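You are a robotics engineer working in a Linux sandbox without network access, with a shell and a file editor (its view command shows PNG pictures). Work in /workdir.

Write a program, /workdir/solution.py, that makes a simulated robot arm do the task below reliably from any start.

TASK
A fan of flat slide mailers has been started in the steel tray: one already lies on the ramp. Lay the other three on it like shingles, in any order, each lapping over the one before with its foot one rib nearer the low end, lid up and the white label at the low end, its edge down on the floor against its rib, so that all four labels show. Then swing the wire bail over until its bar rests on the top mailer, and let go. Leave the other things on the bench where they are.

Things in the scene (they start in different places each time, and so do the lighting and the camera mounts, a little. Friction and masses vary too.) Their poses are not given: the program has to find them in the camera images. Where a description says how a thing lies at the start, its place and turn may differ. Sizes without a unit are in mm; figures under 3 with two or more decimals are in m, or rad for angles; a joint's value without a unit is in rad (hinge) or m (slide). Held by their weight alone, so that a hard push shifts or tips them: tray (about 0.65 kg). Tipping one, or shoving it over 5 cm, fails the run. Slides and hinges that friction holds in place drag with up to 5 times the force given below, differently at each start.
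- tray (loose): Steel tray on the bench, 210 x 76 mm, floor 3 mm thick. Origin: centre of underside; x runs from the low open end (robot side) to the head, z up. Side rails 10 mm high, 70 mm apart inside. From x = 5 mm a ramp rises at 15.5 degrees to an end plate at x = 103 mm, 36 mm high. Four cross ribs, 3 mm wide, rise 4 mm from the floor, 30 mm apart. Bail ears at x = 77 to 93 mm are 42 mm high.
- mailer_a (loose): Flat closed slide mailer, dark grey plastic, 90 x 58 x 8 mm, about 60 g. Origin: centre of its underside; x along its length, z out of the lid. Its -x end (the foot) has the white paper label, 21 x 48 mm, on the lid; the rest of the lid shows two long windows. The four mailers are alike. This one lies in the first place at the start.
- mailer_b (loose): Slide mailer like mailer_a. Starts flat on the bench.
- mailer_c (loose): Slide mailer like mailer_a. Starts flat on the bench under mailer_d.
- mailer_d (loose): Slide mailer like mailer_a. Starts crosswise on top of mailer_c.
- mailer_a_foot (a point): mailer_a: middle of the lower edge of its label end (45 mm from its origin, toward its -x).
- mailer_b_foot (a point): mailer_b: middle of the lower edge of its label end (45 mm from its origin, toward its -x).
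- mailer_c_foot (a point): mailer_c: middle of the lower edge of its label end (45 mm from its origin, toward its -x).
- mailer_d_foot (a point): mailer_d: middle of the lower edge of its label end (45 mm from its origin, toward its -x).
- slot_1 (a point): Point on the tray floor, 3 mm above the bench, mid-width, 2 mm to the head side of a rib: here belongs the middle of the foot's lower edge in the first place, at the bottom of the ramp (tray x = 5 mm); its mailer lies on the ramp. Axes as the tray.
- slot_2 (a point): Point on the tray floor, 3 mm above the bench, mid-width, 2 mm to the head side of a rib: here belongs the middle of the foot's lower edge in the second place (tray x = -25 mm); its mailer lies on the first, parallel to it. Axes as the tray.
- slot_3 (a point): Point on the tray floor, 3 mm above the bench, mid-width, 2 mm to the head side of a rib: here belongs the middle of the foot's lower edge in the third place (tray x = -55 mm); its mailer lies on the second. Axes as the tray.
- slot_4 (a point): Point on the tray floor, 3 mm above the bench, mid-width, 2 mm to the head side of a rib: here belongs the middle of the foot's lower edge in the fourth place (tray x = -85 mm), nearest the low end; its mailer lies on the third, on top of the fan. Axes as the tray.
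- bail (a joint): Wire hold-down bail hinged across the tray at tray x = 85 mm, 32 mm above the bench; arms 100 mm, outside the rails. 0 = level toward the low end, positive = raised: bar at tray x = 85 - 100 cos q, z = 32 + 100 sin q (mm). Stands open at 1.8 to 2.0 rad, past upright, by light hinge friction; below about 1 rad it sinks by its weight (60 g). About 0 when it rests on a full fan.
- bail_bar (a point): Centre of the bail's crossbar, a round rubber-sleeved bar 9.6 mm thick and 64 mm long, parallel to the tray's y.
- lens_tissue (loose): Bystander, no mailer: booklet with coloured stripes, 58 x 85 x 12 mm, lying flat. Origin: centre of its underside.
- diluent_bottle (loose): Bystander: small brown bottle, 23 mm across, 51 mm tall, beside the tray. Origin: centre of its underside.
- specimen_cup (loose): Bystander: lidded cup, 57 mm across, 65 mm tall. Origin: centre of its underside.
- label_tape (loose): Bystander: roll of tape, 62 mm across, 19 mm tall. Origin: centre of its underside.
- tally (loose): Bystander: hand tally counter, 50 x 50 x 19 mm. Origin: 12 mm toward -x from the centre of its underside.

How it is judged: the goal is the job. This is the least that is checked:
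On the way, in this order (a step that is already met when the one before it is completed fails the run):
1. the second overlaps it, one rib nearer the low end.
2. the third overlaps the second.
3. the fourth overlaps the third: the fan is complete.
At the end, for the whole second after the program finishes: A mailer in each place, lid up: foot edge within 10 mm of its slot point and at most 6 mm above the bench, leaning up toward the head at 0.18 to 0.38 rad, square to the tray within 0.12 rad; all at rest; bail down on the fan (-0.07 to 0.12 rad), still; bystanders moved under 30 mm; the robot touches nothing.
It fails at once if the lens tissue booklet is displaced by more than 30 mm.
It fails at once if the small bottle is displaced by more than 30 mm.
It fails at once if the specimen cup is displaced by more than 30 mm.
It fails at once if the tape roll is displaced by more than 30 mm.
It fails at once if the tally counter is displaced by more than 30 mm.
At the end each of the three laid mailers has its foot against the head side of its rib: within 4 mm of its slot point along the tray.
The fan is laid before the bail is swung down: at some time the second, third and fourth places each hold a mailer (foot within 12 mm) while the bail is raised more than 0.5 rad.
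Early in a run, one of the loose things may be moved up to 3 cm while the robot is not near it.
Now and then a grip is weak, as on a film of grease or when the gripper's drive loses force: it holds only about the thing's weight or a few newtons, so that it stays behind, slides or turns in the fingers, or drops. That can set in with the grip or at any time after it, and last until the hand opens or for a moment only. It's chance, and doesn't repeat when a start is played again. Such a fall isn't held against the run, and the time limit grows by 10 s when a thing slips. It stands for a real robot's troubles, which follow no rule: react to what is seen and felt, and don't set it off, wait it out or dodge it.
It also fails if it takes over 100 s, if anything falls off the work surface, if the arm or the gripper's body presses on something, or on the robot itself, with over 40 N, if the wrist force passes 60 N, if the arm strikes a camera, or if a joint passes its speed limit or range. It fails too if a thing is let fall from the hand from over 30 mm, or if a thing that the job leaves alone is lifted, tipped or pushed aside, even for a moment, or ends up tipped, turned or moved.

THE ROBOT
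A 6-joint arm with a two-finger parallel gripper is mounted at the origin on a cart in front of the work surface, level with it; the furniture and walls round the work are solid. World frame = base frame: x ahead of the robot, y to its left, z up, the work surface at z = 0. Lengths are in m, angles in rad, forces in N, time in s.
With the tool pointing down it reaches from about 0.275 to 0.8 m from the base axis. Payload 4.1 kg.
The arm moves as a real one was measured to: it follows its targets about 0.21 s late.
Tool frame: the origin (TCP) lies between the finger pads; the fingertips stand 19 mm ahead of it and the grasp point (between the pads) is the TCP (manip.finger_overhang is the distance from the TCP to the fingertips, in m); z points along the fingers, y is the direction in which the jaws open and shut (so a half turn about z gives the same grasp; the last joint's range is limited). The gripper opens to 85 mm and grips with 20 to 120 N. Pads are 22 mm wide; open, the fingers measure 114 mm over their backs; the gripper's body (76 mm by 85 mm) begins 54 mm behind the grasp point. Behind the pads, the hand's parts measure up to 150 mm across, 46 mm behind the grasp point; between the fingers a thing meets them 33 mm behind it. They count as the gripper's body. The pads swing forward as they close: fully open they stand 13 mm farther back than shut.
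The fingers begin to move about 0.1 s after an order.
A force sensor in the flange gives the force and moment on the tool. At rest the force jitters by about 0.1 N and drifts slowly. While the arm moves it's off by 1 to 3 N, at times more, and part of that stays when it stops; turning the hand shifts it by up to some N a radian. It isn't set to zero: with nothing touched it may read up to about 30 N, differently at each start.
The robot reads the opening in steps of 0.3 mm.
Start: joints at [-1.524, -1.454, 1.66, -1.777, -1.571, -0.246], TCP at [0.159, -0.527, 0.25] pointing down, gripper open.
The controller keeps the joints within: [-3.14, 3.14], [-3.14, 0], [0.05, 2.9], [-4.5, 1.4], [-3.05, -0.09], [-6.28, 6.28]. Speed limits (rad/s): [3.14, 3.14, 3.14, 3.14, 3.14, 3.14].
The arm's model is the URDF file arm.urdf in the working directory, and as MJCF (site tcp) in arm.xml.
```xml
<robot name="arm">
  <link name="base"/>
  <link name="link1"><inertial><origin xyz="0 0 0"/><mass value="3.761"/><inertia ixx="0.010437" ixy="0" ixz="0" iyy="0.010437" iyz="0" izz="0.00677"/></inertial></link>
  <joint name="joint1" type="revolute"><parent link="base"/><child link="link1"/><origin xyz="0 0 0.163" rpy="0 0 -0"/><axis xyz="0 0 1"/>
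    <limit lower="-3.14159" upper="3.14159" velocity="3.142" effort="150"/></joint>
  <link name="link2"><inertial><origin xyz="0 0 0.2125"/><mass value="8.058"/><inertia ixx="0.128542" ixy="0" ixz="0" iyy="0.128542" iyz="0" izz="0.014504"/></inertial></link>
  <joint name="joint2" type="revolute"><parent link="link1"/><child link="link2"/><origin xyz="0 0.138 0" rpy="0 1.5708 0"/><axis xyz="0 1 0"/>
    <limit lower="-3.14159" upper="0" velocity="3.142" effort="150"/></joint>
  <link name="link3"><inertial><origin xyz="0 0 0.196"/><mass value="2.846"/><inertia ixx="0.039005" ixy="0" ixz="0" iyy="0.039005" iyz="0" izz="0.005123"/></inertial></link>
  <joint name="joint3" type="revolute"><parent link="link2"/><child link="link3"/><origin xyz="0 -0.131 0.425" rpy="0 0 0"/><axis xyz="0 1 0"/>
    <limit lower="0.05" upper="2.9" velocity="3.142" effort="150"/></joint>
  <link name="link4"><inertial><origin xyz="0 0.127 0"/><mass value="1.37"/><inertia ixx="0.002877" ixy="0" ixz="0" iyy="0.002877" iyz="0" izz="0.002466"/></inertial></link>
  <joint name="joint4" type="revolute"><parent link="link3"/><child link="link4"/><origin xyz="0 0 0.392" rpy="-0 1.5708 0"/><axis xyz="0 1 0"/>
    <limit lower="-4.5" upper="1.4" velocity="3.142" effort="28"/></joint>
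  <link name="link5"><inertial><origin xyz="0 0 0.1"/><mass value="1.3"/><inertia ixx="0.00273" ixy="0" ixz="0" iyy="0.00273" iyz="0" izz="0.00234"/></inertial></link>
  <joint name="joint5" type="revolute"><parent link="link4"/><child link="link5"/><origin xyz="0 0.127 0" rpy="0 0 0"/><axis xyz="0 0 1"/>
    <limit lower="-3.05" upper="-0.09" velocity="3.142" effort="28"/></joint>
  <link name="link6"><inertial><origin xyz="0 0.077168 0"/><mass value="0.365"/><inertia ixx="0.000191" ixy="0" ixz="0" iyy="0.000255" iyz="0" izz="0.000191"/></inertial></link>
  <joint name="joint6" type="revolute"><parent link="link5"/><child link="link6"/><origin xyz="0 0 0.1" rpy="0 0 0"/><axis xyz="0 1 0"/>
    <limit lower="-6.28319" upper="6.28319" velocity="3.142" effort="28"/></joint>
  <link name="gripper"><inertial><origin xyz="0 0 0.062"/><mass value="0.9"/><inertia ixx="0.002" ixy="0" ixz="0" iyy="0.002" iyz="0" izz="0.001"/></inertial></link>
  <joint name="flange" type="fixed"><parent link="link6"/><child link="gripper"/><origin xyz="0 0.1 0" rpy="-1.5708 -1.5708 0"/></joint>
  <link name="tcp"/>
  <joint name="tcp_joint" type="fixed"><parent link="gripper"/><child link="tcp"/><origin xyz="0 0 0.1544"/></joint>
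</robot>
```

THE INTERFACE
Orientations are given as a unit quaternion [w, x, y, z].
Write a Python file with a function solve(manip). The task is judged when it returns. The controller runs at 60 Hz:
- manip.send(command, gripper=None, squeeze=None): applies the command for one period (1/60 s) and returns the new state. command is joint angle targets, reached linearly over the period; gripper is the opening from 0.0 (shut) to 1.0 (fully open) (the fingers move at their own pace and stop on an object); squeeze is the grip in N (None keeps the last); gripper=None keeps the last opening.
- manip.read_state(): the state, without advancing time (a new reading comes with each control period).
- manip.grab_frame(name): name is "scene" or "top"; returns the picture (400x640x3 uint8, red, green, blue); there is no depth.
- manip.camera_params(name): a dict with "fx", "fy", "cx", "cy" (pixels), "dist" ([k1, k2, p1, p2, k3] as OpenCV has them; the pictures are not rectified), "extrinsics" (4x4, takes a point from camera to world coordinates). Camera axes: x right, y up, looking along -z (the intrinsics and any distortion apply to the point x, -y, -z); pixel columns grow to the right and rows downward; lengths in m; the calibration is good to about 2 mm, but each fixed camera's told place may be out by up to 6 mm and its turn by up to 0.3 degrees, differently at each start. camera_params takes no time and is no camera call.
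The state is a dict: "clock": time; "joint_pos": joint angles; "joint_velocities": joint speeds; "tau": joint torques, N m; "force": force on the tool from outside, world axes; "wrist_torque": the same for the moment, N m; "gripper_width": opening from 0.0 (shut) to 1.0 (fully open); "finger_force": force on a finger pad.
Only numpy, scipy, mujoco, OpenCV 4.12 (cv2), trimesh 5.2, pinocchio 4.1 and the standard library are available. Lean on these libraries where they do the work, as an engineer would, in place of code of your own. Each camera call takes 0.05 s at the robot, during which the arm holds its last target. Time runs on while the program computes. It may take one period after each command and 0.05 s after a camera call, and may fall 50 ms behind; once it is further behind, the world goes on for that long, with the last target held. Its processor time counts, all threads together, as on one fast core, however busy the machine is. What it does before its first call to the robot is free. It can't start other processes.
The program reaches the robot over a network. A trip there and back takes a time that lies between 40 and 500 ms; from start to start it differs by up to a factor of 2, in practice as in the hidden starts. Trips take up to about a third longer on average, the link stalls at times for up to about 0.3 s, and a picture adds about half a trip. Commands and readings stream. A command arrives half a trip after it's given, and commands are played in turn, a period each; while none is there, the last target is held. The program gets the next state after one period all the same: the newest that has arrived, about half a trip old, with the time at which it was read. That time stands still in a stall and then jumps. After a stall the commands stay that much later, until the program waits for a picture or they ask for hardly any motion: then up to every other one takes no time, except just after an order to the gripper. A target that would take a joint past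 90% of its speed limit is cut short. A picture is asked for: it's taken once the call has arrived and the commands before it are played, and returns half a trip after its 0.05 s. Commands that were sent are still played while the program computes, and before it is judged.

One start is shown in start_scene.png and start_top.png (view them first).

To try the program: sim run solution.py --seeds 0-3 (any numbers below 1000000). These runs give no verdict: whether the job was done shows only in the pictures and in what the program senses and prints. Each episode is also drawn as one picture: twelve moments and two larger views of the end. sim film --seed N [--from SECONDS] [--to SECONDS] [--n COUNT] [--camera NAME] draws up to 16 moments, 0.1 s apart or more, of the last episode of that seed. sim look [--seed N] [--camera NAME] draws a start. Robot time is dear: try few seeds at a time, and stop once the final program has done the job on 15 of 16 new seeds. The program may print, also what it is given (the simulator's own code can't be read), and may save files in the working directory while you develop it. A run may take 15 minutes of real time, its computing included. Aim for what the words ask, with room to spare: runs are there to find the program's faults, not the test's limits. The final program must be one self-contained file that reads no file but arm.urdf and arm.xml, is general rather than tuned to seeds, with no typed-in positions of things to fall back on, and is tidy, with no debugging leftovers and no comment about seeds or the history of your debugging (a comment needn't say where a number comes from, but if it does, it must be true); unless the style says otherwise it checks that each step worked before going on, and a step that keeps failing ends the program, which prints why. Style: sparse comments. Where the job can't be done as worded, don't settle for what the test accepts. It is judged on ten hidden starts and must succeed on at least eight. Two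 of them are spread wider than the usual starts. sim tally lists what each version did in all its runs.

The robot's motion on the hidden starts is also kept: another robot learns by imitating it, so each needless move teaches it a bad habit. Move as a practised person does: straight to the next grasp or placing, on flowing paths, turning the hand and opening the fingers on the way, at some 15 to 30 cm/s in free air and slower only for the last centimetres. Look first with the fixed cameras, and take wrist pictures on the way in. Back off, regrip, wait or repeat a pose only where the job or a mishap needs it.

```bash
cd /workdir; ls -la; cat arm.xml; sim --help; nproc
```

View /workdir/start_scene.png

View /workdir/start_top.png

```text
total 768
drwxr-xr-x  3 agent agent   4096 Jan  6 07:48 .
drwxr-xr-x 23 root  root    4096 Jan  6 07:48 ..
-rw-r--r--  1 agent agent   2853 Jan  1  1970 arm.urdf
-rw-r--r--  1 agent agent   1908 Jan  1  1970 arm.xml
drwxr-xr-x  2 agent agent   4096 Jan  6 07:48 pics
-rw-r--r--  1 agent agent 384497 Jan  1  1970 start_scene.png
-rw-r--r--  1 agent agent 376886 Jan  1  1970 start_top.png
<mujoco model="arm">
  <compiler angle="radian" eulerseq="XYZ"/>
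  <worldbody>
    <body name="link1" pos="0 0 0.163" euler="0 0 -0">
      <joint name="joint1" axis="0 0 1" range="-3.14159 3.14159" armature="2.92"/>
      <inertial pos="0 0 0" mass="3.761" fullinertia="0.010437 0.010437 0.00677 0 0 0"/>
      <body name="link2" pos="0 0.138 0" euler="0 1.5708 0">
        <joint name="joint2" axis="0 1 0" range="-3.14159 0" armature="2.92"/>
        <inertial pos="0 0 0.2125" mass="8.058" fullinertia="0.128542 0.128542 0.014504 0 0 0"/>
        <body name="link3" pos="0 -0.131 0.425" euler="0 0 0">
          <joint name="joint3" axis="0 1 0" range="0.05 2.9" armature="2.59"/>
          <inertial pos="0 0 0.196" mass="2.846" fullinertia="0.039005 0.039005 0.005123 0 0 0"/>
          <body name="link4" pos="0 0 0.392" euler="-0 1.5708 0">
            <joint name="joint4" axis="0 1 0" range="-4.5 1.4" armature="0.302"/>
            <inertial pos="0 0.127 0" mass="1.37" fullinertia="0.002877 0.002877 0.002466 0 0 0"/>
            <body name="link5" pos="0 0.127 0" euler="0 0 0">
              <joint name="joint5" axis="0 0 1" range="-3.05 -0.09" armature="0.297"/>
              <inertial pos="0 0 0.1" mass="1.3" fullinertia="0.00273 0.00273 0.00234 0 0 0"/>
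              <body name="link6" pos="0 0 0.1" euler="0 0 0">
                <joint name="joint6" axis="0 1 0" range="-6.28319 6.28319" armature="0.292"/>
                <inertial pos="0 0.077168 0" mass="0.365" fullinertia="0.000191 0.000255 0.000191 0 0 0"/>
                <body name="gripper" pos="0 0.1 0" euler="-1.5708 -1.5708 0">
                  <inertial pos="0 0 0.062" mass="0.9" diaginertia="0.002 0.002 0.001"/>
                  <site name="tcp" pos="0 0 0.1544"/>
                </body>
              </body>
            </body>
          </body>
        </body>
      </body>
    </body>
  </worldbody>
</mujoco>usage: sim [-h] {run,look,film,tally} ...

positional arguments:
  {run,look,film,tally}

options:
  -h, --help            show this help message and exit
4
```

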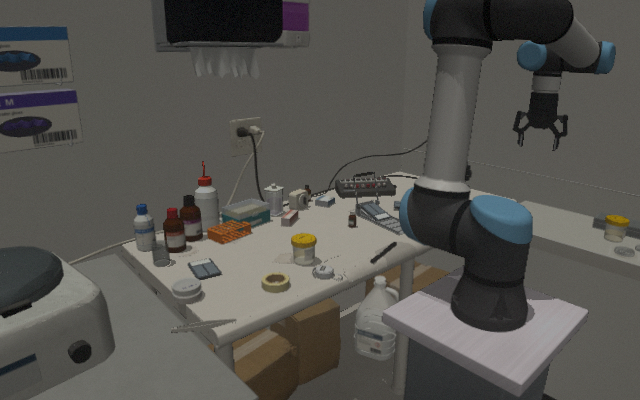

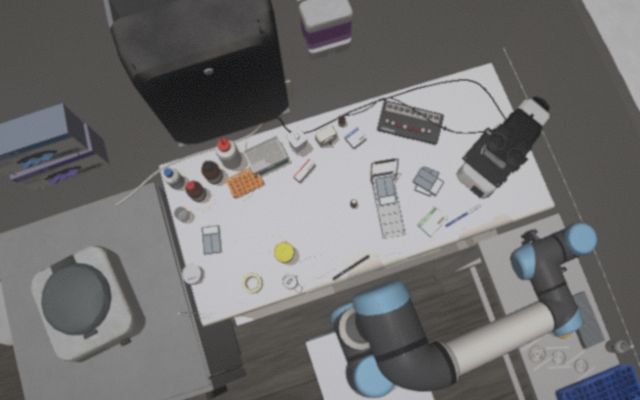

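```bash
cd /workdir; for c in run look film tally; do sim $c --help; done; ls pics
cat > probe.py <<'E'
import numpy as np, cv2, pickle, time, os
def solve(manip):
    d={}
    for n in ("top","scene"):
        d[n]=manip.camera_params(n); d[n+"_img"]=[manip.grab_frame(n) for _ in range(3)]
        print(n,d[n])
    s=manip.read_state(); print(s); print([a for a in dir(manip) if not a.startswith('_')], manip.finger_overhang)
    os.makedirs("data",exist_ok=True)
    pickle.dump(d,open("data/p_%d.pkl"%int(abs(d["top"]["extrinsics"][0][3])*1e6),"wb"))
E
sim run probe.py --seeds 0-1; ls data pics
```

```text
usage: sim run [-h] [--seeds SEEDS] [--film] program

positional arguments:
  program

options:
  -h, --help     show this help message and exit
  --seeds SEEDS
  --film
usage: sim look [-h] [--seed SEED] [--camera CAMERA]

options:
  -h, --help       show this help message and exit
  --seed SEED
  --camera CAMERA
usage: sim film [-h] [--seed SEED] [--from START] [--to STOP] [--n N]
                [--camera CAMERA]

options:
  -h, --help       show this help message and exit
  --seed SEED
  --from START
  --to STOP
  --n N
  --camera CAMERA
usage: sim tally [-h] [program]

positional arguments:
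  program

options:
  -h, --help  show this help message and exit
seed 0: ran (2.67 s)
  peaks (forces smoothed over 0.04 s; joint_speed as a share of its limit): {'wrist_N': 0.03, 'joint_speed': 0.0}
  printed:
    top {'fx': 548.8280577069621, 'fy': 548.8280577069621, 'cx': 329.40117259432714, 'cy': 203.45195721174073, 'dist': array([-0.13765967,  0.        ,  0.        ,  0.        ,  0.        ]), 'extrinsics': array([[-2.56887193e-01,  9.40402649e-01, -2.22826899e-01,
             1.40435311e-01],
           [-9.66440334e-01, -2.49623929e-01,  6.06710454e-02,
             8.95433452e-02],
           [ 1.43228590e-03,  2.30934517e-01,  9.72968241e-01,
             1.73382332e+00],
           [ 0.00000000e+00,  0.00000000e+00,  0.00000000e+00,
             1.00000000e+00]])}
    scene {'fx': 440.49807699931864, 'fy': 440.49807699931864, 'cx': 324.55536020758143, 'cy': 198.32714031106036, 'dist': array([-0.08713836,  0.        ,  0.        ,  0.        ,  0.        ]), 'extrinsics': array([[-0.69275353,  0.20091937, -0.69262107, -0.36078421],
           [-0.72069668, -0.22782559,  0.6547456 ,  0.75158097],
           [-0.02624573,  0.95274703,  0.3026289 ,  0.46296426],
           [ 0.        ,  0.        ,  0.        ,  1.        ]])}
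    {'clock': 1.3083, 'joint_pos': array([-1.524096, -1.4535  ,  1.660008, -1.777296, -1.5708  , -0.246096]), 'joint_velocities': array([-0.00082053, -0.00147063,  0.00048465, -0.00102629, -0.00124186,
            0.00051652]), 'tau': array([-2.22375018e-03, -2.79335839e+01, -2.26766538e+01, -2.52090965e+00,
            4.46350968e-03, -5.84298433e-03]), 'force': array([  3.54135265,   6.55555549, -10.66255137]), 'wrist_torque': array([ 0.20238517, -0.01518166,  0.05111125]), 'finger_force': 0.0, 'gripper_width': 1.0004683840749415}
    ['MotionError', 'camera_params', 'finger_overhang', 'grab_frame', 'read_state', 'send'] 0.019
seed 1: ran (2.43 s)
  peaks (forces smoothed over 0.04 s; joint_speed as a share of its limit): {'wrist_N': 0.03, 'joint_speed': 0.0}
  printed:
    top {'fx': 548.8280577069621, 'fy': 548.8280577069621, 'cx': 329.40117259432714, 'cy': 203.45195721174073, 'dist': array([-0.13765967,  0.        ,  0.        ,  0.        ,  0.        ]), 'extrinsics': array([[-0.32834598,  0.9222194 , -0.20420648,  0.14021154],
           [-0.94453063, -0.3222031 ,  0.06361646,  0.07885275],
           [-0.00712763,  0.21376749,  0.97685857,  1.72933957],
           [ 0.        ,  0.        ,  0.        ,  1.        ]])}
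    scene {'fx': 440.49807699931864, 'fy': 440.49807699931864, 'cx': 324.55536020758143, 'cy': 198.32714031106036, 'dist': array([-0.08713836,  0.        ,  0.        ,  0.        ,  0.        ]), 'extrinsics': array([[-0.66976547,  0.22348905, -0.70814325, -0.3446131 ],
           [-0.74255413, -0.20831624,  0.63656713,  0.76996581],
           [-0.00525195,  0.95218538,  0.30547574,  0.46563341],
           [ 0.        ,  0.        ,  0.        ,  1.        ]])}
    {'clock': 1.0833, 'joint_pos': array([-1.524096, -1.4535  ,  1.659996, -1.777296, -1.5708  , -0.246096]), 'joint_velocities': array([ 0.0004985 ,  0.0004834 , -0.0008607 ,  0.0002406 ,  0.00014713,
            0.00063778]), 'tau': array([-5.03750635e-04, -2.79308637e+01, -2.26844389e+01, -2.52032836e+00,
            4.70584114e-03,  6.12857437e-03]), 'force': array([ 0.96161062, -6.33470219, -2.81405492]), 'wrist_torque': array([ 0.01865899, -0.00862954,  0.02485321]), 'finger_force': 0.0, 'gripper_width': 1.0004683840749415}
    ['MotionError', 'camera_params', 'finger_overhang', 'grab_frame', 'read_state', 'send'] 0.019
2 run
data:
p_140211.pkl
p_140435.pkl

pics:
```

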